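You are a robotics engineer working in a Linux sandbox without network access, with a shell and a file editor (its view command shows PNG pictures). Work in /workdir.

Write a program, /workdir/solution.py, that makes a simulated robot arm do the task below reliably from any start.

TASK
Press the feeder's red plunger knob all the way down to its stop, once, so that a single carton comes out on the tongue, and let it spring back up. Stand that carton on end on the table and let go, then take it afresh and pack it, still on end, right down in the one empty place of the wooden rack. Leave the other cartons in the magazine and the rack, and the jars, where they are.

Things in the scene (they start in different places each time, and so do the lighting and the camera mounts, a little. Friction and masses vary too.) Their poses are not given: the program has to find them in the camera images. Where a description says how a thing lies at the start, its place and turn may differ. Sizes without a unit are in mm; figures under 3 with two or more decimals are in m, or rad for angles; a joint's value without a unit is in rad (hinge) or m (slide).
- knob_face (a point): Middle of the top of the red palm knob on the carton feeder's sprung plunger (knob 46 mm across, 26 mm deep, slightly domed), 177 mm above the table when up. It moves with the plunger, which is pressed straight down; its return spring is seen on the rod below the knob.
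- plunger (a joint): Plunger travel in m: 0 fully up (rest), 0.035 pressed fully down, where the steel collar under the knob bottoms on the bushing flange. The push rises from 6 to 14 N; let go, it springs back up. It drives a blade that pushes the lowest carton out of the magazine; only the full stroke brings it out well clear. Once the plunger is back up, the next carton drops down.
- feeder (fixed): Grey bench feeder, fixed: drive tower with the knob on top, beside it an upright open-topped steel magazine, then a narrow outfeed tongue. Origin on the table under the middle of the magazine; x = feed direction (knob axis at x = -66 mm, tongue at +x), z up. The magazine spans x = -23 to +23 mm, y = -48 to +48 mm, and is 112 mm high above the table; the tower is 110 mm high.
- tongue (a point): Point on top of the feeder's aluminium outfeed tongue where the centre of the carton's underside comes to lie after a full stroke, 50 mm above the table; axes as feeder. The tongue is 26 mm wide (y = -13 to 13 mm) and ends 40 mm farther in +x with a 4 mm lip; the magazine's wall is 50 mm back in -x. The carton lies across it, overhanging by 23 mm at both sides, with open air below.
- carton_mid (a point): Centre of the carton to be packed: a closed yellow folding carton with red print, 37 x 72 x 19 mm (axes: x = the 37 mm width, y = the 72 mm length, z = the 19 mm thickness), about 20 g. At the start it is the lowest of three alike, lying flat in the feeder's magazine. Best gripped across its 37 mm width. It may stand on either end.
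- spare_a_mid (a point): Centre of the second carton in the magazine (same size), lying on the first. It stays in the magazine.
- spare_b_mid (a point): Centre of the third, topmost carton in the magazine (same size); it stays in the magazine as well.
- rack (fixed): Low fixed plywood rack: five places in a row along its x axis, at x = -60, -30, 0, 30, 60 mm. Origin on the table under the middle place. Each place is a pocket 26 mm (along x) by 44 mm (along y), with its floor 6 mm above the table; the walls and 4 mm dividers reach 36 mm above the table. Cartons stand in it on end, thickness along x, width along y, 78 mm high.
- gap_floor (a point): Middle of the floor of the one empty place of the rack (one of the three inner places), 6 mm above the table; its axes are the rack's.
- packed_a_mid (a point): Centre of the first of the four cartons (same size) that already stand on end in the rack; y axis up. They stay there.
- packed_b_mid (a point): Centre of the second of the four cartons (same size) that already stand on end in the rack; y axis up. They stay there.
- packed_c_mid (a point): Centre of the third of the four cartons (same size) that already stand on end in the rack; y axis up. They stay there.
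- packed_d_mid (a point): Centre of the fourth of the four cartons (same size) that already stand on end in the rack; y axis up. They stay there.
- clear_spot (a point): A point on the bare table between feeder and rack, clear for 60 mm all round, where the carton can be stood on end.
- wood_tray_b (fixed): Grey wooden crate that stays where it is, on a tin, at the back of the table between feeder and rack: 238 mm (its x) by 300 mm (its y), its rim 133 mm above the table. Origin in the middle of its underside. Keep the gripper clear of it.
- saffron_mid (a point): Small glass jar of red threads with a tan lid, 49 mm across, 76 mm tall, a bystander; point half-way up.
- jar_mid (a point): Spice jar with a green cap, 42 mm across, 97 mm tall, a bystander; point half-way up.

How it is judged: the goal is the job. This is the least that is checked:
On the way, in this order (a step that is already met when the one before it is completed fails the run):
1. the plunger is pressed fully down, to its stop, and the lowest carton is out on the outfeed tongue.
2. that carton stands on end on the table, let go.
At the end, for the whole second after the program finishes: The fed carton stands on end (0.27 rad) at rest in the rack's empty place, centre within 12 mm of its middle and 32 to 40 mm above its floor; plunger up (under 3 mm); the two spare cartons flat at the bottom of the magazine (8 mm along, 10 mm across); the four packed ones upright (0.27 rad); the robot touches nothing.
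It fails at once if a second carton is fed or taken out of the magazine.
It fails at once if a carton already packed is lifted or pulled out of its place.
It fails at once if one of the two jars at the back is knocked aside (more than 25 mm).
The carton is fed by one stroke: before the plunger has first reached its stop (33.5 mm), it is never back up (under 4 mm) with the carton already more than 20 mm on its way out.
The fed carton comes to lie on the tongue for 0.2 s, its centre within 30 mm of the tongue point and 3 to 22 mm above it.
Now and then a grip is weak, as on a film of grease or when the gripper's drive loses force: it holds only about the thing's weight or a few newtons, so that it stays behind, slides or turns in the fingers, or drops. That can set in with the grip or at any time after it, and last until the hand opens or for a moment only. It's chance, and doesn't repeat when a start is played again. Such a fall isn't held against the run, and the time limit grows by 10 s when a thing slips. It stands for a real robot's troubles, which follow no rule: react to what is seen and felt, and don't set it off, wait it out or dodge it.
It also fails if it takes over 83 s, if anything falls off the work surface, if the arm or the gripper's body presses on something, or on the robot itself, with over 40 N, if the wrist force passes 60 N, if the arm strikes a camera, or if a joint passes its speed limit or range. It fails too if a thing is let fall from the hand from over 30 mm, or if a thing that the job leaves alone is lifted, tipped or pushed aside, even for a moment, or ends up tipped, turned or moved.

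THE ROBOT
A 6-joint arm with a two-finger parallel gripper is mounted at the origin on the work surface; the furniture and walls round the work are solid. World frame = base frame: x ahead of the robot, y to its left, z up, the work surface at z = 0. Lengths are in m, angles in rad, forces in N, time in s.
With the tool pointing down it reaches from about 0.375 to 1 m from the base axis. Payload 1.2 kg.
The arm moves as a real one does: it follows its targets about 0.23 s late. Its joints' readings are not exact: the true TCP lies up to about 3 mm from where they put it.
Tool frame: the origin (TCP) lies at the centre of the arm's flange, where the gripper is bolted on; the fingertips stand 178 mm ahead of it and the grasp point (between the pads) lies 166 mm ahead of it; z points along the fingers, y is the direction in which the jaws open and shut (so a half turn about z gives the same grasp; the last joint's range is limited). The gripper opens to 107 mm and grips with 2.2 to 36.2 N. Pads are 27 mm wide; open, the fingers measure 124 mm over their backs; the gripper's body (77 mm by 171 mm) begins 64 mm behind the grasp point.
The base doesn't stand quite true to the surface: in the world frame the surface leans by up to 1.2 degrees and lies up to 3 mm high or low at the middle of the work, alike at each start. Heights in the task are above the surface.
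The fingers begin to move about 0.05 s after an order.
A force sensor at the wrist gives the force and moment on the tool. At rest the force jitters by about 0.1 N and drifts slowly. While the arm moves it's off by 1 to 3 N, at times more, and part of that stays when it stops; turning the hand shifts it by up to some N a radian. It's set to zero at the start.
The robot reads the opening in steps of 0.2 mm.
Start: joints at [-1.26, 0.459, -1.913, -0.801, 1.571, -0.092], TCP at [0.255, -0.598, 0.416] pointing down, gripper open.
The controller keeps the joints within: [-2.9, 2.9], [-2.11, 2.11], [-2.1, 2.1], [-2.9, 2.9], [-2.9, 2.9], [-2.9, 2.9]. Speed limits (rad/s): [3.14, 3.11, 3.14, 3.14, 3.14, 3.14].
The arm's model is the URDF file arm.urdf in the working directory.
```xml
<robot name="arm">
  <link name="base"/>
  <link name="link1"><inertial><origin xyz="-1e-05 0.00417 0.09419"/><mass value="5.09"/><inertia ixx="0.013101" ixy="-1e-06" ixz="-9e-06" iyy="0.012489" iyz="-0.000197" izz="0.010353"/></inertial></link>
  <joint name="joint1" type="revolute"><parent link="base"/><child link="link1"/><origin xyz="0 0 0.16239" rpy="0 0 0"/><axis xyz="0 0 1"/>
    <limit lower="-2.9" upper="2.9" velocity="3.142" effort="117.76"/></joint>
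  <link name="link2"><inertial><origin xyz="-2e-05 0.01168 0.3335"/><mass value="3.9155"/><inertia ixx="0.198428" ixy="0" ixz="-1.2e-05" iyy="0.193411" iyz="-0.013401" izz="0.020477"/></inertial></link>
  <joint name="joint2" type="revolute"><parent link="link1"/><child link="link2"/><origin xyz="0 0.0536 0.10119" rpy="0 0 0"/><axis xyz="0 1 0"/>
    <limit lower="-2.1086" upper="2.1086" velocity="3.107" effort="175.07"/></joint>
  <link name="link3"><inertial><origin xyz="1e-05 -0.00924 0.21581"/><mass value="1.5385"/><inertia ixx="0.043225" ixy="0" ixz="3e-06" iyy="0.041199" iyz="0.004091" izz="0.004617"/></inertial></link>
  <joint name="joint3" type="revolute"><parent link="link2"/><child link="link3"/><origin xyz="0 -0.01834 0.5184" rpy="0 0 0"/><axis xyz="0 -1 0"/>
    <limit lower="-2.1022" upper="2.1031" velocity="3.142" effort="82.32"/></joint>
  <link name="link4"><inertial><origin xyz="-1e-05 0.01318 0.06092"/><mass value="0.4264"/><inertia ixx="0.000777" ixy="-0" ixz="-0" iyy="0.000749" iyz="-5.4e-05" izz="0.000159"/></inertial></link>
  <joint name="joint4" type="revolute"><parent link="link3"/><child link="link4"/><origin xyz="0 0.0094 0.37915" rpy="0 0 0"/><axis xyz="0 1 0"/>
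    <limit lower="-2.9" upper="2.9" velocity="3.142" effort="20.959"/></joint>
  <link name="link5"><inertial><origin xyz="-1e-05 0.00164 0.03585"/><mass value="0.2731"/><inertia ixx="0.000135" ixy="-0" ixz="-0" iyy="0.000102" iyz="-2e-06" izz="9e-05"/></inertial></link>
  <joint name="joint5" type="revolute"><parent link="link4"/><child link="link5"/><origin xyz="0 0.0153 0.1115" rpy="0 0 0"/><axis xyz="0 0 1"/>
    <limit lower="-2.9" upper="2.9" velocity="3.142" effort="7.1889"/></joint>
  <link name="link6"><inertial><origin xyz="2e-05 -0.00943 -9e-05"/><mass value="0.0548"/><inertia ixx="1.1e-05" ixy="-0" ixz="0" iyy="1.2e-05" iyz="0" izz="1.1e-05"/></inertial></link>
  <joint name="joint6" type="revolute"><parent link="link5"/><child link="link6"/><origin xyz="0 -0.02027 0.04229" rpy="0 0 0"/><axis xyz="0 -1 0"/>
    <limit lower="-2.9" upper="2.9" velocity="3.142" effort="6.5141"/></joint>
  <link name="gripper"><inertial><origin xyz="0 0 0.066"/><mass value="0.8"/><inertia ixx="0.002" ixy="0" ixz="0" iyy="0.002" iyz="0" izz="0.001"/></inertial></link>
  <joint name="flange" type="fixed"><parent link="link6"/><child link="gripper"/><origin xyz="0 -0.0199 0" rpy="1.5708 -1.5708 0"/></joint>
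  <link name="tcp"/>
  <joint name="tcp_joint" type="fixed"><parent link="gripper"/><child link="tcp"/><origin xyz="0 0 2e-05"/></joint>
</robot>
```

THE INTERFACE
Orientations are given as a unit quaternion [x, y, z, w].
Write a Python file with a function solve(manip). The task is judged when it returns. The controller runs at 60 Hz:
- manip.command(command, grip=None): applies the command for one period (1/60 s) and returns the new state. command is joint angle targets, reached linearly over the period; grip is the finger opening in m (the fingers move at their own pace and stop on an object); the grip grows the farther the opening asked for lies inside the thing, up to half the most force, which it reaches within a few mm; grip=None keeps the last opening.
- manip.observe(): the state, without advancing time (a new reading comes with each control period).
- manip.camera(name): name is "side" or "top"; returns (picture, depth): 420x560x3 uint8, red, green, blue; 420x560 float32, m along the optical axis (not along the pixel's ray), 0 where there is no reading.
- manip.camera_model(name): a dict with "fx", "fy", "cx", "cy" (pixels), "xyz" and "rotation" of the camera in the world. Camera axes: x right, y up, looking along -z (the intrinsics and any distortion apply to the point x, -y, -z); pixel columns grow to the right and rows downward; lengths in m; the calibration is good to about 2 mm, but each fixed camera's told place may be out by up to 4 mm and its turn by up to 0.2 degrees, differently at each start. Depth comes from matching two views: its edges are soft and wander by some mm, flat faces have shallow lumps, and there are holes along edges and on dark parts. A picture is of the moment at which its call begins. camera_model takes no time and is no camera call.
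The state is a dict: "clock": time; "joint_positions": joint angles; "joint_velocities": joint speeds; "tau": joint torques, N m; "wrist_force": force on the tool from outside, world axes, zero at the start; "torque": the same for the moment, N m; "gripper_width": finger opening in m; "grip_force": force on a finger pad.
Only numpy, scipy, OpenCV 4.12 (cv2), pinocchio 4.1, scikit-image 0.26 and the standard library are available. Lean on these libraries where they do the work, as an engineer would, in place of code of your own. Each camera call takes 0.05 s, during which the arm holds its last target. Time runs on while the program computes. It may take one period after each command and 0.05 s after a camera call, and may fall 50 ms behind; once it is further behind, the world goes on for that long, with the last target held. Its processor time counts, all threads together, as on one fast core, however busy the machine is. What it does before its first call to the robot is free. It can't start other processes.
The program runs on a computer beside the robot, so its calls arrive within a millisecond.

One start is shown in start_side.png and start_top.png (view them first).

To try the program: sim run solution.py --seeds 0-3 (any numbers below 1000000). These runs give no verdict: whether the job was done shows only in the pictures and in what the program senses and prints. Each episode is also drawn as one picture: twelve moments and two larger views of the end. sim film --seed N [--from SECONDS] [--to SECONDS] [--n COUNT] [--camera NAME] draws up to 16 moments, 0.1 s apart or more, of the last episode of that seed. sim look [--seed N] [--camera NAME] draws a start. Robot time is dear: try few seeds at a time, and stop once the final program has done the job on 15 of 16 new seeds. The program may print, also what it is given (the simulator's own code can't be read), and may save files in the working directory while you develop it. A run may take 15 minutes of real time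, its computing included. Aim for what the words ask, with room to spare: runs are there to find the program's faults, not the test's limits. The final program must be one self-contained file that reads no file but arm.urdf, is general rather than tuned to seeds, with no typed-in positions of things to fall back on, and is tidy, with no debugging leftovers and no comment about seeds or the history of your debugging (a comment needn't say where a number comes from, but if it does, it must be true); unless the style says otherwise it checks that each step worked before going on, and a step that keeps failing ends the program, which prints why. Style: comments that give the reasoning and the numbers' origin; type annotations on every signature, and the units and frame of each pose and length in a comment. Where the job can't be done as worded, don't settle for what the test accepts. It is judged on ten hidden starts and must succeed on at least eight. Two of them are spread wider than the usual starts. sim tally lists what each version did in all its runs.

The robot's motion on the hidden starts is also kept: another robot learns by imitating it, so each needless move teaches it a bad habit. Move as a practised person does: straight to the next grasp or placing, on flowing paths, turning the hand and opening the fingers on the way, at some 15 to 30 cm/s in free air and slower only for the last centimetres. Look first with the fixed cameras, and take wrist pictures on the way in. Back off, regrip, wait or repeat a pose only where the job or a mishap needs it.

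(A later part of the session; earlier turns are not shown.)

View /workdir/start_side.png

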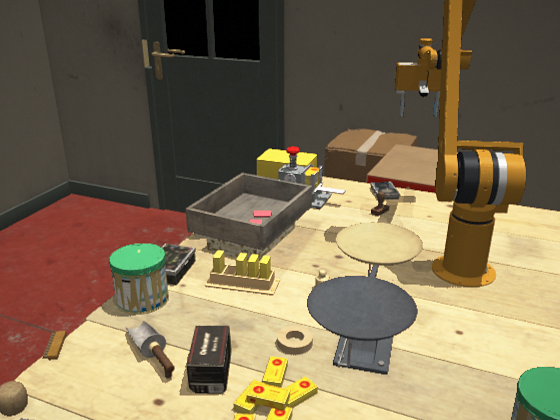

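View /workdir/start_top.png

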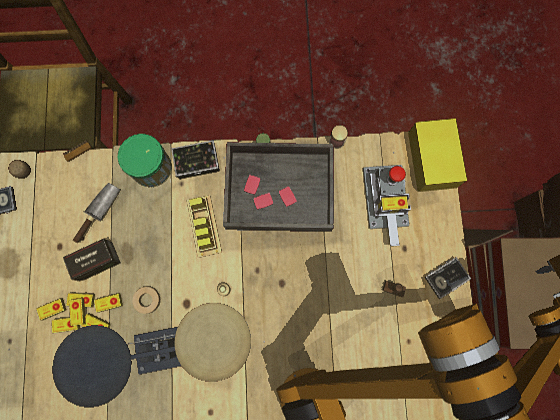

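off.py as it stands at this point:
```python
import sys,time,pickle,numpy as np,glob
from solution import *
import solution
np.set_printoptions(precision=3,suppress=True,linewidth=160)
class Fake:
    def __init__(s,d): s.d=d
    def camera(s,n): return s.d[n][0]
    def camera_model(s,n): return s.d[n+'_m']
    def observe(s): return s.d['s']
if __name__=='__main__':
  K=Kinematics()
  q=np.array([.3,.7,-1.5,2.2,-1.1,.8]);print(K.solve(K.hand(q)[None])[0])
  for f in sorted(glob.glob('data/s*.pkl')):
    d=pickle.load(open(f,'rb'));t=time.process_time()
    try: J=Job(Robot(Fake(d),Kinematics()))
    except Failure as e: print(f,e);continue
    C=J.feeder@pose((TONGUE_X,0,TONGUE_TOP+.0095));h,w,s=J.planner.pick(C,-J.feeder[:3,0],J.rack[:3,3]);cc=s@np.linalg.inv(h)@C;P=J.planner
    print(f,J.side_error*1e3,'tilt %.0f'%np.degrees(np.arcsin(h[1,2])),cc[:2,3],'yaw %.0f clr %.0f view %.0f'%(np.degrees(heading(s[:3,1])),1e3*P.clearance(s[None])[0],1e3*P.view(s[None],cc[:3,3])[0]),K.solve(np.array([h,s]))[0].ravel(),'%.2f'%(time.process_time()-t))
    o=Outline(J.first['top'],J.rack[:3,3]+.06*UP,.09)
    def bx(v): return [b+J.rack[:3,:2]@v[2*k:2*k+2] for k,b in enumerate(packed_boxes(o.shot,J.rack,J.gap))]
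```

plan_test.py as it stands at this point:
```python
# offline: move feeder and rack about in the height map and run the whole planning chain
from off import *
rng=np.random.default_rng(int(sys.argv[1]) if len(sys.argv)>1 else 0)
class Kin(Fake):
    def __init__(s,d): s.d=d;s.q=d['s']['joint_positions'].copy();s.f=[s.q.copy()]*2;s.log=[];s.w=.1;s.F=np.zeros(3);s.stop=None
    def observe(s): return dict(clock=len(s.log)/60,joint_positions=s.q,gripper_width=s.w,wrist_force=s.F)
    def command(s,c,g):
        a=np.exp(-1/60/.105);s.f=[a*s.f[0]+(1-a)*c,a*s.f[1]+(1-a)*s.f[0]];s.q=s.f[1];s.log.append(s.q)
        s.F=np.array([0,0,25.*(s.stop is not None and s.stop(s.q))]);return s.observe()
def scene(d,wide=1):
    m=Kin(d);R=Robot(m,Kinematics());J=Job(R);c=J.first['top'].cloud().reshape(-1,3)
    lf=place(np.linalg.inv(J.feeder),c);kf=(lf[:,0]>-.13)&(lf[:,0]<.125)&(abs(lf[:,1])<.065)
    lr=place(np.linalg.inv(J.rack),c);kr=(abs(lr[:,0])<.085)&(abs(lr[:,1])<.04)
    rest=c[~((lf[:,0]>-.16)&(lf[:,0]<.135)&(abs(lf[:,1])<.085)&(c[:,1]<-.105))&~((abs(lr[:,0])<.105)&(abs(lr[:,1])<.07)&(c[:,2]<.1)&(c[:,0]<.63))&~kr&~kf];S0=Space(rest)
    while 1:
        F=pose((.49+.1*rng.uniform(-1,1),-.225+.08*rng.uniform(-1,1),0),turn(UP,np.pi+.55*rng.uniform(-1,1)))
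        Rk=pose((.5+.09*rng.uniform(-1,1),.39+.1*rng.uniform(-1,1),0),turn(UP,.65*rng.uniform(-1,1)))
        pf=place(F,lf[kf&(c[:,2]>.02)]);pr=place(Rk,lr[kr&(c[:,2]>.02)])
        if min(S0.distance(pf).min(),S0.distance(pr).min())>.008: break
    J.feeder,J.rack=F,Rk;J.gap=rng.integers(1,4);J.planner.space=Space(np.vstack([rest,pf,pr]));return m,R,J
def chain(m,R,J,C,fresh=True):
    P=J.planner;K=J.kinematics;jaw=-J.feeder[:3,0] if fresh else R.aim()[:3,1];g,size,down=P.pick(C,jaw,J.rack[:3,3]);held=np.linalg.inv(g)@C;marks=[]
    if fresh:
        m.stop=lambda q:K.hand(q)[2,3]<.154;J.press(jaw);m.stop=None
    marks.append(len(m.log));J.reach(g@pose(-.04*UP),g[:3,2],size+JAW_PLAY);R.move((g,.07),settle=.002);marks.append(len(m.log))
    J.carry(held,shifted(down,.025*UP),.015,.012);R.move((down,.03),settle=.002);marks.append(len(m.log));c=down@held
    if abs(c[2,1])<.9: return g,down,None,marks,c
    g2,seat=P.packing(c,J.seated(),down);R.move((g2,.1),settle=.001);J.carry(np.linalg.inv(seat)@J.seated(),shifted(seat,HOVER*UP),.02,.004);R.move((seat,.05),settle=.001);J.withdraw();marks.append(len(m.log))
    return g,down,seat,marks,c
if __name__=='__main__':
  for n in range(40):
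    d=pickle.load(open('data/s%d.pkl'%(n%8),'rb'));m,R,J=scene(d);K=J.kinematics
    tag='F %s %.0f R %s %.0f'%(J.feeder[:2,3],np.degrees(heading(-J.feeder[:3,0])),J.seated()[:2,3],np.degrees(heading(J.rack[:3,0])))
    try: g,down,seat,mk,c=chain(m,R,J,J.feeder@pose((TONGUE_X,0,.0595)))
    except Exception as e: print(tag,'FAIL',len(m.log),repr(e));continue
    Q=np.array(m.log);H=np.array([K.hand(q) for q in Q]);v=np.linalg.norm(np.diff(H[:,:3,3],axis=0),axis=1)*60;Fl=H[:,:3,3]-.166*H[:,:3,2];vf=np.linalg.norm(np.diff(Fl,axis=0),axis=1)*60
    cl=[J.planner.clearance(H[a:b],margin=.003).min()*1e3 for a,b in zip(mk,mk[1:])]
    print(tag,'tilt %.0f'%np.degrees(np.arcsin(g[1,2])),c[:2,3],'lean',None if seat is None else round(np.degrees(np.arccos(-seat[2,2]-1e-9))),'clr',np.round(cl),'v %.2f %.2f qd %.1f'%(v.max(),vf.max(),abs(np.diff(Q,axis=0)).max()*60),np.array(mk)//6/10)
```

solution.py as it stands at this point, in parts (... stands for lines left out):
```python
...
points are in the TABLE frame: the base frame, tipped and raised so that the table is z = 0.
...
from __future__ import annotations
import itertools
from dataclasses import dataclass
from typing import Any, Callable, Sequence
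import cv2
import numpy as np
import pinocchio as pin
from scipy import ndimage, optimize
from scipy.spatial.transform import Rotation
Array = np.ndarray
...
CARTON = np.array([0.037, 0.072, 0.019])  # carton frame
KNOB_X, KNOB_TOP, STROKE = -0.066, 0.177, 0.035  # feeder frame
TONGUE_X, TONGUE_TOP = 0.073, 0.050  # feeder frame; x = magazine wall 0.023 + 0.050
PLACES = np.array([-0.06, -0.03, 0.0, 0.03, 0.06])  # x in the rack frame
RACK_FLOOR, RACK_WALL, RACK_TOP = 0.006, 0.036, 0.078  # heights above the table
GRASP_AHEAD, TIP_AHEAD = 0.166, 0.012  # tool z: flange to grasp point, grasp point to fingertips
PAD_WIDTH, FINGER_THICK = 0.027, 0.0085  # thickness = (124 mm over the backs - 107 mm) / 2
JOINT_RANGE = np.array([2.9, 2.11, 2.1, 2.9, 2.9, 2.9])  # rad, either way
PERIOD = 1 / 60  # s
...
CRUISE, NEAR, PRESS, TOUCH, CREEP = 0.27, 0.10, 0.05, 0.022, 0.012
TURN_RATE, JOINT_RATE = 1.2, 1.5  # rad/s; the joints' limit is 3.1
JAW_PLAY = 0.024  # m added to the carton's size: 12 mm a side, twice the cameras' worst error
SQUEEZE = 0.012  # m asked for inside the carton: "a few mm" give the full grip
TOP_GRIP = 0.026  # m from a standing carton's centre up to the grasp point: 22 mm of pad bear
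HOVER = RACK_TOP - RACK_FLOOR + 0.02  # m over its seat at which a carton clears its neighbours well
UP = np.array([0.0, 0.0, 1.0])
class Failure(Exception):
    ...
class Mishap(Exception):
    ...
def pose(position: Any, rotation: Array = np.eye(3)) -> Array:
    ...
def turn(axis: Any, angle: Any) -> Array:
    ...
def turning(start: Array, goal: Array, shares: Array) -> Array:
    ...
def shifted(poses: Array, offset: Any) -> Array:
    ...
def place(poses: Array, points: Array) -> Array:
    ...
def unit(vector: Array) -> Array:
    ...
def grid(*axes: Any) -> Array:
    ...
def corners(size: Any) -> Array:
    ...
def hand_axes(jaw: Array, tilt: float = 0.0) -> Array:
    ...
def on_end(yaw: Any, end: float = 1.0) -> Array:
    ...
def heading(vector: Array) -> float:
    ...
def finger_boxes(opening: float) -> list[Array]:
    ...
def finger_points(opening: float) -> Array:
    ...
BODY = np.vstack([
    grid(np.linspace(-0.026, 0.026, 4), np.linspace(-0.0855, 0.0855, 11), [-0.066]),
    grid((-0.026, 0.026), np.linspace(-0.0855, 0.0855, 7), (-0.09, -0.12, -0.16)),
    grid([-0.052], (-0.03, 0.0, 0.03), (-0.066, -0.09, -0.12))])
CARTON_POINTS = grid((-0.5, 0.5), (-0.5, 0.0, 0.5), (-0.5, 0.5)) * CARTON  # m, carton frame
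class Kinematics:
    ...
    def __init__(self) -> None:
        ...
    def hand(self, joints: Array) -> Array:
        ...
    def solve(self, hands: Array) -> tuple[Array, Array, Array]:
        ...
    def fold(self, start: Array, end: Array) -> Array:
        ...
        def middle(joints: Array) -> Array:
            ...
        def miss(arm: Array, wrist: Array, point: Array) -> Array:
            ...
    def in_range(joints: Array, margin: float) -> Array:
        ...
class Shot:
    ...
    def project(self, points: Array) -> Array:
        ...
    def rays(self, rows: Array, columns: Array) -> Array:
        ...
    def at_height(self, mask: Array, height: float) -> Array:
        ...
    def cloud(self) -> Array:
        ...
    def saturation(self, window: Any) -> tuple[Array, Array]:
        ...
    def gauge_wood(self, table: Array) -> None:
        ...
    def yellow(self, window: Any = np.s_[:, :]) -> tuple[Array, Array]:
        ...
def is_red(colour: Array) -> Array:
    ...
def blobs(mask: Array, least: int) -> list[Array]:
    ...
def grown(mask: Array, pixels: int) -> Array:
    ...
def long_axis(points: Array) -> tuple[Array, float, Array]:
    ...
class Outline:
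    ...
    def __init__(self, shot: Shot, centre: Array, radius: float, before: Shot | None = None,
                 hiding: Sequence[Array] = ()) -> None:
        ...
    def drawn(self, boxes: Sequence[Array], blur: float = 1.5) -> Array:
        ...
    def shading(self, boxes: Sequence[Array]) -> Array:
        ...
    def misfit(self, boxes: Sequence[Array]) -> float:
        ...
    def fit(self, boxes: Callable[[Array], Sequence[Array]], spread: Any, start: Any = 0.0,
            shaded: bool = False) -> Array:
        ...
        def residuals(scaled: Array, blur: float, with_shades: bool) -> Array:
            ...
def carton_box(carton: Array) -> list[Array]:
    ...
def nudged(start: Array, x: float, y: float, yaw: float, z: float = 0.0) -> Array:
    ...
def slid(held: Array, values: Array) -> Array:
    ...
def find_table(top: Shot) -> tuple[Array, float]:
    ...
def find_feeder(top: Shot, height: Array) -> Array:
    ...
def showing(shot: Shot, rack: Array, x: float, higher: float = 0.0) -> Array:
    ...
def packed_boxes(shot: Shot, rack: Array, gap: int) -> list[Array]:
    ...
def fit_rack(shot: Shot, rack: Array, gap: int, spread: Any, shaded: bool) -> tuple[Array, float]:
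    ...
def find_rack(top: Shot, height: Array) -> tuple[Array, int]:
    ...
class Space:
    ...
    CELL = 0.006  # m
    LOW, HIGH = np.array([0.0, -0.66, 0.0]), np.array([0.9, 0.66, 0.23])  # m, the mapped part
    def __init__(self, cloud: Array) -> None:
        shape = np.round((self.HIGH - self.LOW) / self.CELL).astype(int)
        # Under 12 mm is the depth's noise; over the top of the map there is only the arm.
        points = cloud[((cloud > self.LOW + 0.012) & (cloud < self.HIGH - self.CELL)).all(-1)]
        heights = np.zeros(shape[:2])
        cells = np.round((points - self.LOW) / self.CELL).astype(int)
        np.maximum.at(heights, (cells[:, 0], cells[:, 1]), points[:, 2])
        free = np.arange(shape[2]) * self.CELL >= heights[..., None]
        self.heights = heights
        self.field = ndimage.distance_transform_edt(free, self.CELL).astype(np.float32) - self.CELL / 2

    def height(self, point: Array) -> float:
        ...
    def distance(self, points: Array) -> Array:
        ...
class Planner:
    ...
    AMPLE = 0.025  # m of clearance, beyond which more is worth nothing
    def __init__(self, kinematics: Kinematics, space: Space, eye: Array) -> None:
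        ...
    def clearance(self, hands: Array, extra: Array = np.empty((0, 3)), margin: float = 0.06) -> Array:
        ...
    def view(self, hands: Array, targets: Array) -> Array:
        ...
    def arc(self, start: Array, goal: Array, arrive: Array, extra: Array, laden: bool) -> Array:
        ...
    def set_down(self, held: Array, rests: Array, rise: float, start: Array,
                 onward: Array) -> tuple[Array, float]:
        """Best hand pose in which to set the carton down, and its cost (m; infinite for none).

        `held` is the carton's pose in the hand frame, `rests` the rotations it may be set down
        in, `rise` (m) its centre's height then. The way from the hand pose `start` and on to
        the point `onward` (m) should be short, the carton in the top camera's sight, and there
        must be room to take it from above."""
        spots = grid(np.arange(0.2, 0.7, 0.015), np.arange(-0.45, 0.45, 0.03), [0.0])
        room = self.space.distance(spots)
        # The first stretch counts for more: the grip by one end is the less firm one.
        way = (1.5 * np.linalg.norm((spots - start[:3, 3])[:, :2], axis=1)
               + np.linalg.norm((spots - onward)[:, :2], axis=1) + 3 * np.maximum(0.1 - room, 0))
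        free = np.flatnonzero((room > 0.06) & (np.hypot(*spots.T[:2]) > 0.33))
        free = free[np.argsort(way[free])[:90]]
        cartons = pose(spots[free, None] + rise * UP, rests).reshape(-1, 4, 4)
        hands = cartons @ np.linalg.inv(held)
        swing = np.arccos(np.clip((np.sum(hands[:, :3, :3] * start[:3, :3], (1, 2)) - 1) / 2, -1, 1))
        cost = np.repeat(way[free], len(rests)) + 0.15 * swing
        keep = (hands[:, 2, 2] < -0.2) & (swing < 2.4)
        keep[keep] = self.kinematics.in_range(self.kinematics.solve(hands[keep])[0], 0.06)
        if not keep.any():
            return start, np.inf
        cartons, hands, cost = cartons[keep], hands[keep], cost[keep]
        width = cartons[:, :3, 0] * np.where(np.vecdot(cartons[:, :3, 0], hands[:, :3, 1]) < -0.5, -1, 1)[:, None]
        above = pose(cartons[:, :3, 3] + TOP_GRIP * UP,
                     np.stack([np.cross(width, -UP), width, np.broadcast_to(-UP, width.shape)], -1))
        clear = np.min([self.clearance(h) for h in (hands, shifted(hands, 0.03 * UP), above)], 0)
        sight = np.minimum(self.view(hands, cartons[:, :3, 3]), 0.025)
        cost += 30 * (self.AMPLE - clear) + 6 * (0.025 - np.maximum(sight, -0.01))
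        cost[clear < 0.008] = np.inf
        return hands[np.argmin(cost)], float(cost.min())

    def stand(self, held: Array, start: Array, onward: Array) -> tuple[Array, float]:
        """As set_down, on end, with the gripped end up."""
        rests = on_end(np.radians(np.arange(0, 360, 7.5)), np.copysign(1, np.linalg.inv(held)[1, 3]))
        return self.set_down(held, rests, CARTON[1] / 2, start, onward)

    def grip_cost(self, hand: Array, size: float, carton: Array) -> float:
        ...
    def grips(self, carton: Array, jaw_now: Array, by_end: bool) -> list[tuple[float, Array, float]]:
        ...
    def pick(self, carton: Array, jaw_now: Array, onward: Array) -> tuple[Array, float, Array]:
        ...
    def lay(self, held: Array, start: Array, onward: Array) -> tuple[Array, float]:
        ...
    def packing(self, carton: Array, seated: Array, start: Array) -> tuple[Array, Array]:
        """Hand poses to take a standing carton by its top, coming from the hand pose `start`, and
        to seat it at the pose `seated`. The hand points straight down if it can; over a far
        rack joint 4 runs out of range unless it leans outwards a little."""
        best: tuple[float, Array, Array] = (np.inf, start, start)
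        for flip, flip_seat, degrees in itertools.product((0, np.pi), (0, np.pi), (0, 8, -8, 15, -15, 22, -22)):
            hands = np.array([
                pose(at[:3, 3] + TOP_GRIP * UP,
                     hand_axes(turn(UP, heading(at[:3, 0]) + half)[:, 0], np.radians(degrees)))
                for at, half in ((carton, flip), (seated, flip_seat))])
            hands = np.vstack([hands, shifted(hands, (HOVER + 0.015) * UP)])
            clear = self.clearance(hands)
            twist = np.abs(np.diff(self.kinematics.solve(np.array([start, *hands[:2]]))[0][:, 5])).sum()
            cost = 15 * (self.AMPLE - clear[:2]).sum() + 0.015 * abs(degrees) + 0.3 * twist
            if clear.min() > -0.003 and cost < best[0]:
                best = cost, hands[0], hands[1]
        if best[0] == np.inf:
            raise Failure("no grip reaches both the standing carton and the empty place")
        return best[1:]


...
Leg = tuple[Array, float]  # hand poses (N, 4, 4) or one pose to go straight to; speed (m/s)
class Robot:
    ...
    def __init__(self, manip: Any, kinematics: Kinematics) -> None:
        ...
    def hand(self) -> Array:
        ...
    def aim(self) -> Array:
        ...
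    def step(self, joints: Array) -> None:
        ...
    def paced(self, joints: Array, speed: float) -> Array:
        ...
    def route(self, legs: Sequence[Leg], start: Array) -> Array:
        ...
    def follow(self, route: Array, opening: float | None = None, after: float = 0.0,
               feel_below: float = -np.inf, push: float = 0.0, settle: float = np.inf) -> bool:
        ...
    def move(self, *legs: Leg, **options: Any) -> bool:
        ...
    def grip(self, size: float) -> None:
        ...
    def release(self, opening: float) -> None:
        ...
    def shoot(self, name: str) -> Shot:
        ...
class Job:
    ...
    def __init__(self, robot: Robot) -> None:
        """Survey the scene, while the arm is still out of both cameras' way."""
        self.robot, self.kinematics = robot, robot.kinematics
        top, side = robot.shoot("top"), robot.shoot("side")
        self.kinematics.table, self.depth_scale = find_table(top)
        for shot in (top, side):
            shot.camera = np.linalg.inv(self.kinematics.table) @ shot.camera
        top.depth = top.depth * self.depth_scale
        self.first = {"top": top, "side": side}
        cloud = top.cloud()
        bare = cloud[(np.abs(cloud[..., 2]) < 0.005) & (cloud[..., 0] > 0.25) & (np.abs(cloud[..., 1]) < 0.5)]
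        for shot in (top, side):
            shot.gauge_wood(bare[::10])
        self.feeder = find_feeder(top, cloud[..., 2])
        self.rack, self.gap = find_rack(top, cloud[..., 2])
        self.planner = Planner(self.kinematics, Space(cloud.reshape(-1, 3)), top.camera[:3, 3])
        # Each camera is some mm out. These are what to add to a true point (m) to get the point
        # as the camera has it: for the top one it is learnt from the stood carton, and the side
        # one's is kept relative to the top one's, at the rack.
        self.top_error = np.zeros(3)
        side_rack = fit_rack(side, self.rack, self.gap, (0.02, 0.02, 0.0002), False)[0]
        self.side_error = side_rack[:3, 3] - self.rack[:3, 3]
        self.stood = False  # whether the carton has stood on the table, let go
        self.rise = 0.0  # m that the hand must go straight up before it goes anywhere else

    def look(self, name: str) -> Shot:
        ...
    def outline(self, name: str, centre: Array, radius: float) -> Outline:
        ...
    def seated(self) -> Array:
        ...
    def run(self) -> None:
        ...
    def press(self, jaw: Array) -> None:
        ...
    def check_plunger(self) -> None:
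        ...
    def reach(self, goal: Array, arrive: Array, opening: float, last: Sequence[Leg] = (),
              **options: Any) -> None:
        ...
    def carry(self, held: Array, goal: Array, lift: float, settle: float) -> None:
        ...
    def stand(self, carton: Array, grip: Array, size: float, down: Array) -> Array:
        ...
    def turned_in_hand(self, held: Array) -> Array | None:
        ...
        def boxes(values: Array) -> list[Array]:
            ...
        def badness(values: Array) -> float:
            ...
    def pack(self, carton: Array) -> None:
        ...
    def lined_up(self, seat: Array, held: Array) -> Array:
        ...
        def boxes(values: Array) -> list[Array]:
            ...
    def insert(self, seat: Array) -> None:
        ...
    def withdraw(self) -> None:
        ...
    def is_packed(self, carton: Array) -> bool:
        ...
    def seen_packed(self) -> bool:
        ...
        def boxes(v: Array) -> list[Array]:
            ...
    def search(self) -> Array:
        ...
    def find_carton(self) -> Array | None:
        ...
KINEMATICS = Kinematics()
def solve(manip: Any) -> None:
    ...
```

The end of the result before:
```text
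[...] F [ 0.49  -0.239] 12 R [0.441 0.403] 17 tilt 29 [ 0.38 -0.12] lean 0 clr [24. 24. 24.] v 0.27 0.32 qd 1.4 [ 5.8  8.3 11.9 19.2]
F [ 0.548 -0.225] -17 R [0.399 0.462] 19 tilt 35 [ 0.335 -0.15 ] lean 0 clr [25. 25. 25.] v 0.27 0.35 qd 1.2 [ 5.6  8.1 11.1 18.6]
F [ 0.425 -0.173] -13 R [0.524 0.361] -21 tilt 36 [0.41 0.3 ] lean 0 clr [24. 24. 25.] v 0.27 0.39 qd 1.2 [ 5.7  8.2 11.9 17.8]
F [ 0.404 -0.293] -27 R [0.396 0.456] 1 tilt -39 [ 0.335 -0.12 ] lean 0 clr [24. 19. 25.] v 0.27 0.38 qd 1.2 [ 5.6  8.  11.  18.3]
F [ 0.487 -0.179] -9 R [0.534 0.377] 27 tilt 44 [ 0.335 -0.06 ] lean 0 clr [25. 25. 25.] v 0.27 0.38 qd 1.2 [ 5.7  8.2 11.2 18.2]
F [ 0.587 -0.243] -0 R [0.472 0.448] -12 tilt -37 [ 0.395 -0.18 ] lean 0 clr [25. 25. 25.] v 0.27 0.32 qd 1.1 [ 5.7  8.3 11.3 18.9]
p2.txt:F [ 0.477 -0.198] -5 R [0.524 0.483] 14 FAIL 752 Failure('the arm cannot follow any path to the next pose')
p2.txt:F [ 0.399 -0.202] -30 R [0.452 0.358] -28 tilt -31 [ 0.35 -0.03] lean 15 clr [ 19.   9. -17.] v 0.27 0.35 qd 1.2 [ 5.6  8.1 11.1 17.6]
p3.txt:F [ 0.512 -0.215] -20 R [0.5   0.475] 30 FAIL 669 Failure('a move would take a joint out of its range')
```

```bash
cd /workdir; export OMP_NUM_THREADS=1; cat > dbg.py <<'E'
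import plan_test as T,traceback
from plan_test import *
np.set_printoptions(precision=2)
for seed,key in((2,.477),(2,.399),(3,.512),(1,.407)):
  T.rng=np.random.default_rng(seed)
  for n in range(40):
    m,R,J=scene(pickle.load(open('data/s%d.pkl'%(n%8),'rb')))
    if abs(J.feeder[0,3]-key)>.0005: continue
    K=J.kinematics;print('==',seed,n,J.feeder[:2,3])
    C=J.feeder@pose((TONGUE_X,0,.0595));g,_,dn=J.planner.pick(C,-J.feeder[:3,0],J.rack[:3,3]);c=dn@np.linalg.inv(g)@C;g2,seat=J.planner.packing(c,J.seated(),dn)
    H=np.array([g,dn,g2,seat]);print(np.c_[H[:,:3,3],H[:,:3,2],K.solve(H)[0],J.planner.clearance(H)*1e3])
    try: chain(m,R,J,C)
    except Failure: print(traceback.format_exc()[-500:])
    H=np.array([K.hand(q) for q in m.log]);cl=J.planner.clearance(H,margin=0)[340:];i=cl.argmin()+340;print(i,cl.min(),H[i,:3,3],m.log[i])
    p=place(H[i],BODY);print(p[J.planner.space.distance(p).argmin()],J.planner.space.distance(p).min())
E
python dbg.py
```

```text
== 2 0 [ 0.48 -0.2 ]
[[ 0.4  -0.21  0.06  0.06  0.7  -0.71 -0.85  1.18 -1.49  2.65 -2.09  0.64 25.  ]
 [ 0.33 -0.03  0.06  0.09 -0.7  -0.71  0.19  0.95 -2.02  1.82 -0.78  1.65 25.  ]
 [ 0.34 -0.03  0.06 -0.02  0.14 -0.99 -0.34  0.82 -2.01  1.95 -1.68  1.1  25.  ]
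 [ 0.52  0.48  0.07  0.14  0.03 -0.99  0.68  1.24 -0.72  2.64 -1.51 -2.71 25.  ]]
seat,.05),settle=.001);J.withdraw();marks.append(len(m.log))
                                                                     ~~~~~~~^^^^^^^^^^^^^^^^^^^^^^^^^^^^^^^^^^^^^^^^^^^^^^^^^^^^^^^^^^^^^^^^
  File "/workdir/solution.py", line 917, in carry
    path = self.planner.arc(lifted, goal, -UP, load, laden=True)
  File "/workdir/solution.py", line 550, in arc
    raise Failure("the arm cannot follow any path to the next pose")
solution.Failure: the arm cannot follow any path to the next pose

340 0.025 [ 0.54 -0.2   0.15] [-0.46  0.94 -1.22  2.56 -1.56  1.2 ]
[ 0.54 -0.21  0.22] 0.04500000178813934
== 2 27 [ 0.4 -0.2]
[[ 0.35 -0.15  0.06 -0.3  -0.52 -0.8  -0.23  0.98 -1.82  2.14 -0.94  1.93 19.45]
 [ 0.35 -0.03  0.06  0.31  0.74 -0.6  -0.75  1.1  -2.    2.04 -2.4   1.03  9.  ]
 [ 0.35 -0.03  0.06  0.1   0.24 -0.97 -0.4   0.81 -2.02  1.89 -1.82  1.56 21.74]
 [ 0.45  0.36  0.07 -0.23  0.12 -0.97  0.49  1.12 -1.17  2.59 -1.79  0.97 25.  ]]
699 -0.016550056323409078 [ 0.35 -0.03  0.06] [-0.65  0.97 -2.02  1.96 -2.23  1.22]
[ 0.4  -0.14  0.11] 0.022455843165516853
== 3 20 [ 0.51 -0.22]
[[ 0.44 -0.21  0.06  0.2   0.57 -0.8  -0.81  1.09 -1.51  2.45 -2.13  1.01 21.74]
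 [ 0.33 -0.06  0.06  0.1  -0.79 -0.6   0.15  0.98 -2.03  1.75 -0.64  1.61 21.3 ]
 [ 0.34 -0.06  0.06 -0.02  0.14 -0.99 -0.42  0.83 -1.99  1.97 -1.68 -2.13 21.74]
 [ 0.5   0.48  0.07  0.12  0.07 -0.99  0.68  1.18 -0.87  2.54 -1.55  0.15 25.  ]]
y", line 762, in move
    return self.follow(self.route(legs, self.target), **options)
                       ~~~~~~~~~~^^^^^^^^^^^^^^^^^^^
  File "/workdir/solution.py", line 726, in route
    rows.append(self.paced(self.kinematics.solve(hands)[0], speed))
                ~~~~~~~~~~^^^^^^^^^^^^^^^^^^^^^^^^^^^^^^^^^^^^^^^^
  File "/workdir/solution.py", line 709, in paced
    raise Failure("a move would take a joint out of its range")
solution.Failure: a move would take a joint out of its range

658 0.02129925632476807 [ 0.33 -0.06  0.06] [ 0.15  0.97 -2.03  1.76 -0.64  1.61]
[0.41 0.01 0.1 ] 0.03398648649454117
== 1 33 [ 0.41 -0.25]
[[ 0.33 -0.25  0.06  0.09  0.49 -0.87 -0.97  1.04 -1.65  2.41 -1.92  0.72 25.  ]
 [ 0.34 -0.15  0.06 -0.   -0.87 -0.5  -0.08  0.97 -2.02  1.6  -0.52  1.42 18.37]
 [ 0.34 -0.15  0.06  0.    0.   -1.   -0.58  0.81 -1.95  1.96 -1.56  0.99 25.  ]
 [ 0.54  0.35  0.07  0.    0.   -1.    0.49  1.16 -0.96  2.6  -1.57  0.24 25.  ]]
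438 0.0012492261230945614 [ 0.33 -0.28  0.11] [-1.    0.98 -1.62  2.5  -1.91  0.7 ]
[ 0.23 -0.31  0.15] 0.05133231356739998
```

```bash
cd /workdir; export OMP_NUM_THREADS=1; wc -l solution.py; grep -n "^class \|def " solution.py | awk -F'[ (]+' '{printf "%s%s%s ", $1,$2,$3}'; python - <<'E'
s=open('solution.py').read()
def rep(a,b):
    global s
    assert s.count(a)==1,a
    s=s.replace(a,b)
def between(a,b,new):
    global s
    assert s.count(a)==1,a
    i=s.index(a);j=s.index(b,i);s=s[:i]+new+s[j:]
between("        cartons, hands, cost = cartons[keep]","    def stand(self, held",'''        centres, hands, cost = cartons[keep, :3, 3], hands[keep], cost[keep]
        cost += 6 * (0.025 - np.clip(self.view(hands, centres), -0.01, 0.025))
        clear = self.clearance(hands)
        short = np.argsort(cost + 30 * (self.AMPLE - clear))[:60]
        centres, hands, cost, clear = centres[short], hands[short], cost[short], clear[short]
        # The way down, and the swing of the open hand about its jaws until it is upright.
        jaws = hands[:, :3, 1]
        tilts = np.arctan2(-np.vecdot(np.cross(hands[:, :3, 2], UP), -jaws), -hands[:, 2, 2])
        others = [shifted(hands, 0.03 * UP)] + [
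            pose(hands[:, :3, 3], Rotation.from_rotvec(-share * tilts[:, None] * jaws).as_matrix() @ hands[:, :3, :3])
            for share in (0.25, 0.5, 0.75, 1.0)]
        clear = np.min([clear] + [self.clearance(h, margin=0.04) for h in others], 0)
        cost = np.where(clear < 0.008, np.inf, cost + 30 * (self.AMPLE - clear))
        return hands[np.argmin(cost)], float(cost.min())

''')
rep("np.arctan2(-np.vecdot(np.cross(hands[:, :3, 2], UP), -jaws), -hands[:, 2, 2])","np.arctan2(np.vecdot(np.cross(hands[:, :3, 2], UP), jaws), -hands[:, 2, 2])")
rep("centres, hands, cost, clear = centres[short], hands[short], cost[short], clear[short]","hands, cost, clear = hands[short], cost[short], clear[short]")
rep('''            clear = self.clearance(hands)
            twist = np.abs(np.diff(self.kinematics.solve(np.array([start, *hands[:2]]))[0][:, 5])).sum()
''','''            clear = self.clearance(hands, margin=0.03)
            twists = np.abs(np.diff(self.kinematics.solve(np.array([start, *hands[:2]]))[0][:, 5]))
''')
rep('''0.3 * twist
            if clear.min() > -0.003 and cost < best[0]:''','''0.3 * twists.sum()
            # Beyond half a turn the short way round would run through joint 6's stop.
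            if clear.min() > -0.003 and twists.max() < 2.8 and cost < best[0]:''')
rep('''        self.planner = Planner(self.kinematics, Space(cloud.reshape(-1, 3)), top.camera[:3, 3])
''','''        arm = grown(cloud[..., 2] > Space.HIGH[2] + 0.02, 6)  # with the smear of depths round it
        self.planner = Planner(self.kinematics, Space(cloud[~arm]), top.camera[:3, 3])
''')
rep("# Under 12 mm is the depth's noise; over the top of the map there is only the arm.","# Under 12 mm is the depth's noise.")
open('solution.py','w').write(s)
s=open('plan_test.py').read()
rep("c=J.first['top'].cloud().reshape(-1,3)","c=J.first['top'].cloud();c=c[~grown(c[...,2]>.25,6)]")
open('plan_test.py','w').write(s)
E
(for i in 1 2 3 4; do python plan_test.py $i > p$i.txt & done; wait); head -8 p1.txt;echo; grep -E "FAIL|clr \[[^]]*(-| [0-9]\.)|clr \[[0-9]\." p?.txt; python off.py
```

```text
1154 solution.py
46:classFailureException): 50:classMishapException): 56:defposeposition: 64:defturnaxis: 69:defturningstart: 75:defshiftedposes: 80:defplaceposes: 85:defunitvector: 89:defgrid*axes: 94:defcornerssize: 99:defhand_axesjaw: 105:defon_endyaw: 110:defheadingvector: 114:deffinger_boxesopening: 121:deffinger_pointsopening: 138:classKinematics: 145:def__init__ 156:defhand 162:defsolve 196:deffold 199:defmiddle 202:defmiss 214:defin_range 222:classShot: 230:defproject 235:defrays 241:defat_height 246:defcloud 254:defsaturation 260:defgauge_wood 265:defyellow 276:defis_redcolour: 281:defblobsmask: 288:defgrownmask: 292:deflong_axispoints: 300:classOutline: 303:def__init__ 326:defdrawn 337:defshading 344:defmisfit 351:deffit 358:defresiduals 370:defcarton_boxcarton: 374:defnudgedstart: 379:defslidheld: 385:deffind_tabletop: 403:deffind_feedertop: 426:defshowingshot: 435:defpacked_boxesshot: 440:deffit_rackshot: 448:deffind_racktop: 468:classSpace: 474:def__init__ 485:defheight 490:defdistance 497:classPlanner: 502:def__init__ 506:defclearance 524:defview 533:defarc 558:defset_down 591:defstand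 596:defgrip_cost 605:defgrips 629:defpick 644:deflay 652:defpacking 678:classRobot: 681:def__init__ 689:defhand 693:defaim 697:defstep 705:defpaced 719:defroute 730:deffollow 760:defmove 764:defgrip 778:defrelease 786:defshoot 797:classJob: 800:def__init__ 825:deflook 834:defoutline 840:defseated 845:defrun 864:defpress 893:defcheck_plunger 902:defreach 912:defcarry 920:defstand 974:defturned_in_hand 979:defboxes 982:defbadness 996:defpack 1017:deflined_up 1026:defboxes 1037:definsert 1060:defwithdraw 1066:defis_packed 1071:defseen_packed 1076:defboxes 1082:defsearch 1114:deffind_carton 1149:defsolvemanip: F [ 0.456 -0.179] -12 R [0.521 0.313] -7 tilt 44 [ 0.335 -0.03 ] lean 0 clr [19. 14. 19.] v 0.27 0.38 qd 1.2 [ 5.7  8.2 11.2 17.9]
F [ 0.442 -0.185] -14 R [0.473 0.469] 34 tilt 36 [0.41 0.3 ] lean 0 clr [25. 25. 25.] v 0.27 0.39 qd 1.2 [ 5.7  8.1 11.9 18.3]
F [ 0.535 -0.218] -14 R [0.409 0.483] 1 tilt 36 [ 0.335 -0.15 ] lean 0 clr [25. 25. 25.] v 0.27 0.34 qd 1.2 [ 5.7  8.1 11.1 18.7]
F [ 0.558 -0.223] 1 R [0.518 0.307] 24 tilt 30 [ 0.32 -0.24] lean 0 clr [25. 24. 24.] v 0.27 0.34 qd 1.2 [ 5.7  8.2 11.3 18.9]
F [ 0.522 -0.266] 17 R [0.473 0.44 ] -33 tilt -35 [ 0.35 -0.15] lean 0 clr [25. 25. 25.] v 0.27 0.34 qd 1.3 [ 5.8  8.3 11.4 19. ]
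F [ 0.423 -0.245] -12 R [0.564 0.322] -8 tilt 44 [ 0.335 -0.09 ] lean 0 clr [25. 25. 24.] v 0.27 0.38 qd 1.2 [ 5.6  8.1 11.1 18.2]
F [ 0.474 -0.199] -3 R [0.516 0.458] 17 tilt 45 [ 0.335 -0.06 ] lean 8 clr [25. 25. 25.] v 0.27 0.38 qd 1.2 [ 5.7  8.2 11.2 18.3]
F [ 0.48  -0.246] -25 R [0.447 0.347] -14 tilt 33 [ 0.335 -0.12 ] lean 0 clr [25. 25. 24.] v 0.27 0.34 qd 1.2 [ 5.6  8.1 11.2 18.2]

p3.txt:F [ 0.416 -0.228] -31 R [0.552 0.305] -34 FAIL 485 Failure('the arm cannot follow any path to the next pose')
[[ 0.3  0.7 -1.5  2.2 -1.1  0.8]]
data/s0.pkl [-9.051  7.397  0.   ] tilt 43 [ 0.335 -0.09 ] yaw -0 clr 25 view 29 [-0.869  1.16  -1.49   2.564 -2.203  0.822  0.003  0.926 -2.017  1.771 -0.785  1.574] 0.54
data/s1.pkl [ 2.073 -6.704  0.   ] tilt 36 [ 0.32 -0.15] yaw -7 clr 21 view 36 [-0.831  1.164 -1.43   2.7   -1.87   0.421 -0.123  0.975 -2.002  1.746 -0.646  1.584] 0.45
data/s2.pkl [-1.567  8.644  0.   ] tilt 43 [ 0.335 -0.09 ] yaw -7 clr 25 view 31 [-0.964  1.156 -1.569  2.571 -2.13   0.677 -0.001  0.974 -1.96   1.908 -0.794  1.753] 0.41
data/s3.pkl [ 5.008 -6.298  0.   ] tilt 30 [ 0.29 -0.24] yaw -15 clr 25 view 40 [-0.873  1.147 -1.323  2.666 -1.888  0.605 -0.359  0.961 -2.009  1.575 -0.532  1.378] 0.40
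data/s4.pkl [2.872 3.224 0.   ] tilt 43 [ 0.32 -0.09] yaw -7 clr 25 view 30 [-0.773  1.161 -1.457  2.557 -2.23   0.887 -0.001  0.968 -2.001  1.872 -0.794  1.753] 0.43
data/s5.pkl [1.784 0.003 0.   ] tilt 44 [ 0.335 -0.06 ] yaw -0 clr 25 view 32 [-0.913  1.163 -1.564  2.597 -2.1    0.624  0.091  0.957 -1.996  1.851 -0.79   1.699] 0.45
data/s6.pkl [ 1.808 -2.625  0.   ] tilt 37 [ 0.335 -0.12 ] yaw -0 clr 25 view 39 [-0.775  1.179 -1.345  2.709 -1.972  0.597 -0.031  0.957 -2.017  1.698 -0.646  1.52 ] 0.47
data/s7.pkl [ 1.548 -2.159  0.   ] tilt 36 [ 0.335 -0.12 ] yaw -0 clr 24 view 36 [-0.936  1.107 -1.564  2.524 -2.018  0.691 -0.031  0.957 -2.017  1.698 -0.646  1.52 ] 0.46
```

```bash
cd /workdir; export OMP_NUM_THREADS=1; sed -i 's/way = (1.5 \* np/way = (1.25 * np/; s/3 \* np.maximum(0.1 - room, 0))/3 * np.maximum(0.12 - room, 0))/' solution.py
sed -i 's/for seed,key in(.*/for seed,key in((3,.416),):/' dbg.py; python dbg.py; python off.py | cut -c1-100
cat > hook.py <<'E'
oi=mod.Job.insert
def insert(s,seat):
    oi(s,seat);r=s.robot;h=r.aim();up=mod.shifted(h,.012*mod.UP);r.move((up,.05),settle=.0005);out=[]
    for ax in(0,1):
        e=[]
        for sg in(1,-1):
            d=sg*s.rack[:3,ax];f0=np.mean(r.forces[-6:],0)@d
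            for q in r.route([(mod.shifted(up,.011*d),.007)],r.target):
                r.step(q)
                if f0-np.mean(r.forces[-2:],0)@d>1.2: break
            e.append((r.hand()-up)[:3,3]@s.rack[:3,ax]*1e3);r.move((up,.03),settle=.0002)
        out+=[np.mean(e),e[0]-e[1]]
    print('  PROBE centre x %.1f (play %.1f) y %.1f (play %.1f)'%tuple(out));r.move((h,.03),settle=.001)
mod.Job.insert=insert
E
sim run dev.py --seeds 0,5,6,7,8,9 | grep -v drawn
```

```text
== 3 36 [ 0.42 -0.23]
[[ 0.37 -0.17  0.06 -0.31 -0.51 -0.8  -0.28  0.99 -1.74  2.18 -0.94  1.9  25.  ]
 [ 0.42  0.27  0.06  0.49 -0.63 -0.6   0.78  1.14 -1.46  2.29 -0.66 -1.36 25.  ]
 [ 0.43  0.27  0.06  0.    0.   -1.    0.45  0.96 -1.52  2.25 -1.57 -1.78 25.  ]
 [ 0.55  0.31  0.07  0.    0.   -1.    0.41  1.14 -1.02  2.56 -1.57 -2.13 19.45]]
/plan_test.py", line 26, in chain
    J.carry(held,shifted(down,.025*UP),.015,.012);R.move((down,.03),settle=.002);marks.append(len(m.log));c=down@held
    ~~~~~~~^^^^^^^^^^^^^^^^^^^^^^^^^^^^^^^^^^^^^^
  File "/workdir/solution.py", line 924, in carry
    path = self.planner.arc(lifted, goal, -UP, load, laden=True)
  File "/workdir/solution.py", line 550, in arc
    raise Failure("the arm cannot follow any path to the next pose")
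solution.Failure: the arm cannot follow any path to the next pose

340 0.025 [ 0.47 -0.26  0.15] [-0.61  0.87 -1.37  2.47 -1.56  1.51]
[ 0.47 -0.27  0.22] 0.04500000178813934
[[ 0.3  0.7 -1.5  2.2 -1.1  0.8]]
data/s0.pkl [-9.051  7.397  0.   ] tilt 43 [ 0.335 -0.03 ] yaw 7 clr 25 view 32 [-0.869  1.16  -1.49
data/s1.pkl [ 2.073 -6.704  0.   ] tilt 36 [0.41 0.27] yaw 30 clr 23 view 55 [-0.831  1.164 -1.43   
data/s2.pkl [-1.567  8.644  0.   ] tilt 43 [ 0.335 -0.06 ] yaw -0 clr 25 view 32 [-0.964  1.156 -1.5
data/s3.pkl [ 5.008 -6.298  0.   ] tilt 30 [ 0.29 -0.24] yaw -15 clr 25 view 40 [-0.873  1.147 -1.32
data/s4.pkl [2.872 3.224 0.   ] tilt 43 [ 0.32 -0.09] yaw -7 clr 25 view 30 [-0.773  1.161 -1.457  2
data/s5.pkl [1.784 0.003 0.   ] tilt 44 [ 0.335 -0.06 ] yaw -0 clr 25 view 32 [-0.913  1.163 -1.564 
data/s6.pkl [ 1.808 -2.625  0.   ] tilt 37 [ 0.335 -0.12 ] yaw -0 clr 25 view 39 [-0.775  1.179 -1.3
data/s7.pkl [ 1.548 -2.159  0.   ] tilt 36 [ 0.335 -0.12 ] yaw -0 clr 24 view 36 [-0.936  1.107 -1.5
seed 0: ran (29.97 s, 0.3 s of it while the program computed)
  peaks (forces smoothed over 0.04 s; joint_speed as a share of its limit): {'wrist_N': 23.21, 'joint_speed': 0.39}
  printed:
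     6.5 guarded True [ 562.2 -236.4  154. ] over 14.0
     8.0 fit stand [ 0.6 -0.3  3.6] mf 0.11 n 276
     11.2 fit turned_in_hand [ 0.5 -0.  -0.1 -3.1] mf 0.10 n 69
     12.3 guarded True [334.3 -25.5  58.2] over 12.2
     12.6 fit stand [ 0.6  1.2 11.6] mf 0.12 n 98
     16.7 fit <genexpr> [-2.3 -0.3 -1.9 -0. ] mf 0.12 n 162
     16.7 fit <genexpr> [ -1.7  -0.3  -1.8 -15. ] mf 0.12 n 162
     18.7 guarded True [435.1 448.6  66.9] over 5.8
      PROBE centre x 0.4 (play 8.2) y -0.3 (play 7.9)
     28.7 fit seen_packed [-0.4 -0.6 -1. ] mf 0.11 n 197
    Done: the carton stands in the rack's empty place.
    key 8354
seed 5: ran (29.88 s, 0.35 s of it while the program computed)
  peaks (forces smoothed over 0.04 s; joint_speed as a share of its limit): {'wrist_N': 23.82, 'joint_speed': 0.39}
  printed:
     6.4 guarded True [ 515.4 -214.   154.8] over 14.8
     8.0 fit stand [ 1.1 -0.9 -3.7] mf 0.16 n 201
     11.0 fit turned_in_hand [ 1.6  0.1 -1.  -0.1] mf 0.10 n 56
     12.1 guarded True [335.  -55.4  57.8] over 11.8
     12.4 fit stand [-2.   1.7 25.6] mf 0.15 n 94
     16.6 fit <genexpr> [ 1.  -0.6 -5.2 -0. ] mf 0.13 n 178
     16.6 fit <genexpr> [  1.4  -0.7  -5.1 -10.2] mf 0.13 n 178
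     18.5 guarded True [510.4 403.4  67.4] over 9.5
      PROBE centre x 1.4 (play 8.3) y -1.3 (play 7.9)
     28.5 fit seen_packed [ 0.9 -0.6 -1.3] mf 0.07 n 151
    Done: the carton stands in the rack's empty place.
    key 6415
seed 6: ran (30.25 s, 0.38 s of it while the program computed)
  peaks (forces smoothed over 0.04 s; joint_speed as a share of its limit): {'wrist_N': 23.81, 'joint_speed': 0.39}
  printed:
     6.6 guarded True [ 571.  -194.8  154.1] over 14.1
     8.1 fit stand [ 0.7 -1.   6.3] mf 0.13 n 257
     11.2 fit turned_in_hand [ 0.5  0.1  0.8 -9.5] mf 0.12 n 76
     12.1 guarded True [ 334.8 -115.4   62.4] over 16.4
     12.3 fit stand [-1.  -0.6 10.5] mf 0.23 n 101
     16.9 fit <genexpr> [-1.5 -0.4 -1.  -0. ] mf 0.13 n 159
     16.9 fit <genexpr> [-2.9 -0.3 -1.1 33. ] mf 0.12 n 159
     18.9 guarded True [556.1 330.1  68.6] over 6.5
      PROBE centre x 0.8 (play 8.0) y -1.5 (play 7.8)
     28.9 fit seen_packed [-0.8  0.4 -1.2] mf 0.06 n 159
    Done: the carton stands in the rack's empty place.
    key 5075
seed 7: ran (30.44 s, 0.36 s of it while the program computed)
  peaks (forces smoothed over 0.04 s; joint_speed as a share of its limit): {'wrist_N': 24.08, 'joint_speed': 0.4}
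  printed:
     6.4 guarded True [ 505.6 -246.   154.3] over 14.3
     7.9 fit stand [ 0.9 -0.5 19.8] mf 0.13 n 232
     11.0 fit turned_in_hand [ 1.8  0.  -1.2 -0. ] mf 0.09 n 76
     12.0 guarded True [ 334.9 -115.4   58.8] over 12.8
     12.3 fit stand [  1.    2.1 -21. ] mf 0.16 n 106
     16.7 fit <genexpr> [ 1.5 -0.2 -2.8 -0. ] mf 0.10 n 128
     16.7 fit <genexpr> [ 2.  -0.2 -2.8 -9.6] mf 0.10 n 128
     18.7 guarded True [516.  334.1  67.2] over 7.0
      PROBE centre x -0.4 (play 8.0) y -0.8 (play 7.8)
     29.1 fit seen_packed [-0.1  1.2 -3.1] mf 0.15 n 168
    Done: the carton stands in the rack's empty place.
    key 2359
seed 8: ran (30.03 s, 0.32 s of it while the program computed)
  peaks (forces smoothed over 0.04 s; joint_speed as a share of its limit): {'wrist_N': 23.75, 'joint_speed': 0.39}
  printed:
     6.4 guarded True [ 533.8 -205.3  154.8] over 14.8
     7.9 fit stand [ 0.8 -0.4  0.2] mf 0.11 n 258
     12.1 fit turned_in_hand [ 0.5  0.6 -1.   2.1] mf 0.08 n 65
     13.1 guarded True [407.1 303.9  58.1] over 12.1
     13.4 fit stand [-2.  -0.5 23.4] mf 0.13 n 99
     16.6 fit <genexpr> [-2.7 -0.5 -2.4 -0. ] mf 0.18 n 124
     16.6 fit <genexpr> [-3.8 -0.5 -2.8 32.3] mf 0.18 n 124
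     18.6 guarded True [497.7 450.7  67.8] over 7.1
      PROBE centre x -2.4 (play 8.3) y 1.6 (play 7.9)
     28.7 fit seen_packed [-0.9 -0.6 -3.6] mf 0.07 n 114
    Done: the carton stands in the rack's empty place.
    key 5230
seed 9: ran (39.57 s, 0.32 s of it while the program computed)
  peaks (forces smoothed over 0.04 s; joint_speed as a share of its limit): {'wrist_N': 23.7, 'joint_speed': 0.39}
  printed:
     6.5 guarded True [ 564.9 -193.5  153.9] over 13.9
     8.2 fit stand [ 0.8 -0.5 10.2] mf 0.11 n 264
     11.2 fit turned_in_hand [ 2.4  8.  -2.5  1.2] mf 0.21 n 74
     11.2 fit <genexpr> [   0.2    0.     0.1 -302.8] mf 0.21 n 74
     11.2 fit <genexpr> [  -0.7   -0.     0.9 1254.4] mf 0.24 n 74
     11.2 fit <genexpr> [  -0.7    0.     0.8 1266.6] mf 0.24 n 74
    The carton has turned or slid in the fingers; allowing for it.
     12.3 fit turned_in_hand [ 0.3 -0.   0.  -4.3] mf 0.12 n 64
     13.2 guarded True [335.5   5.   62.1] over 15.7
     13.4 fit stand [-1.2 -7.2  8. ] mf 0.20 n 98
    At 14.9 s the fingers stopped at 25 mm, not on the carton.
     17.1 fit find_carton [ 0.1 -0.   1.5] mf 0.09 n 265
     17.1 fit find_carton [ 0.7  0.4 -3.6] mf 0.48 n 265
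     17.1 fit find_carton [  2.3  14.1 -49.5] mf 0.57 n 265
     17.1 fit find_carton [ -0.7   8.5 500.3] mf 0.62 n 265
     18.3 fit stand [-0.1  0.   0.1] mf 0.08 n 272
     21.4 fit turned_in_hand [ 1.6  8.8 -1.5 -1. ] mf 0.17 n 73
     21.4 fit <genexpr> [  -0.3    8.9   -0.4 -210.5] mf 0.13 n 73
     21.4 fit <genexpr> [ -2.1   8.1   0.5 989.9] mf 0.15 n 73
     21.4 fit <genexpr> [  -0.3    8.9   -0.4 -210.2] mf 0.13 n 73
     22.5 guarded True [333.3 -18.   57.9] over 11.9
     22.7 fit stand [  2.2   3.3 -26.3] mf 0.16 n 94
     26.4 fit <genexpr> [-1.9 -0.4 -3.4  0.1] mf 0.14 n 166
     26.4 fit <genexpr> [-2.9 -0.4 -3.7 27.1] mf 0.15 n 166
     28.4 guarded True [411.7 331.   65.4] over 5.8
      PROBE centre x -0.6 (play 8.2) y -0.7 (play 7.9)
     38.3 fit seen_packed [-0.9 -0.9 -1.9] mf 0.07 n 148
    Done: the carton stands in the rack's empty place.
    key 2711
6 run
```

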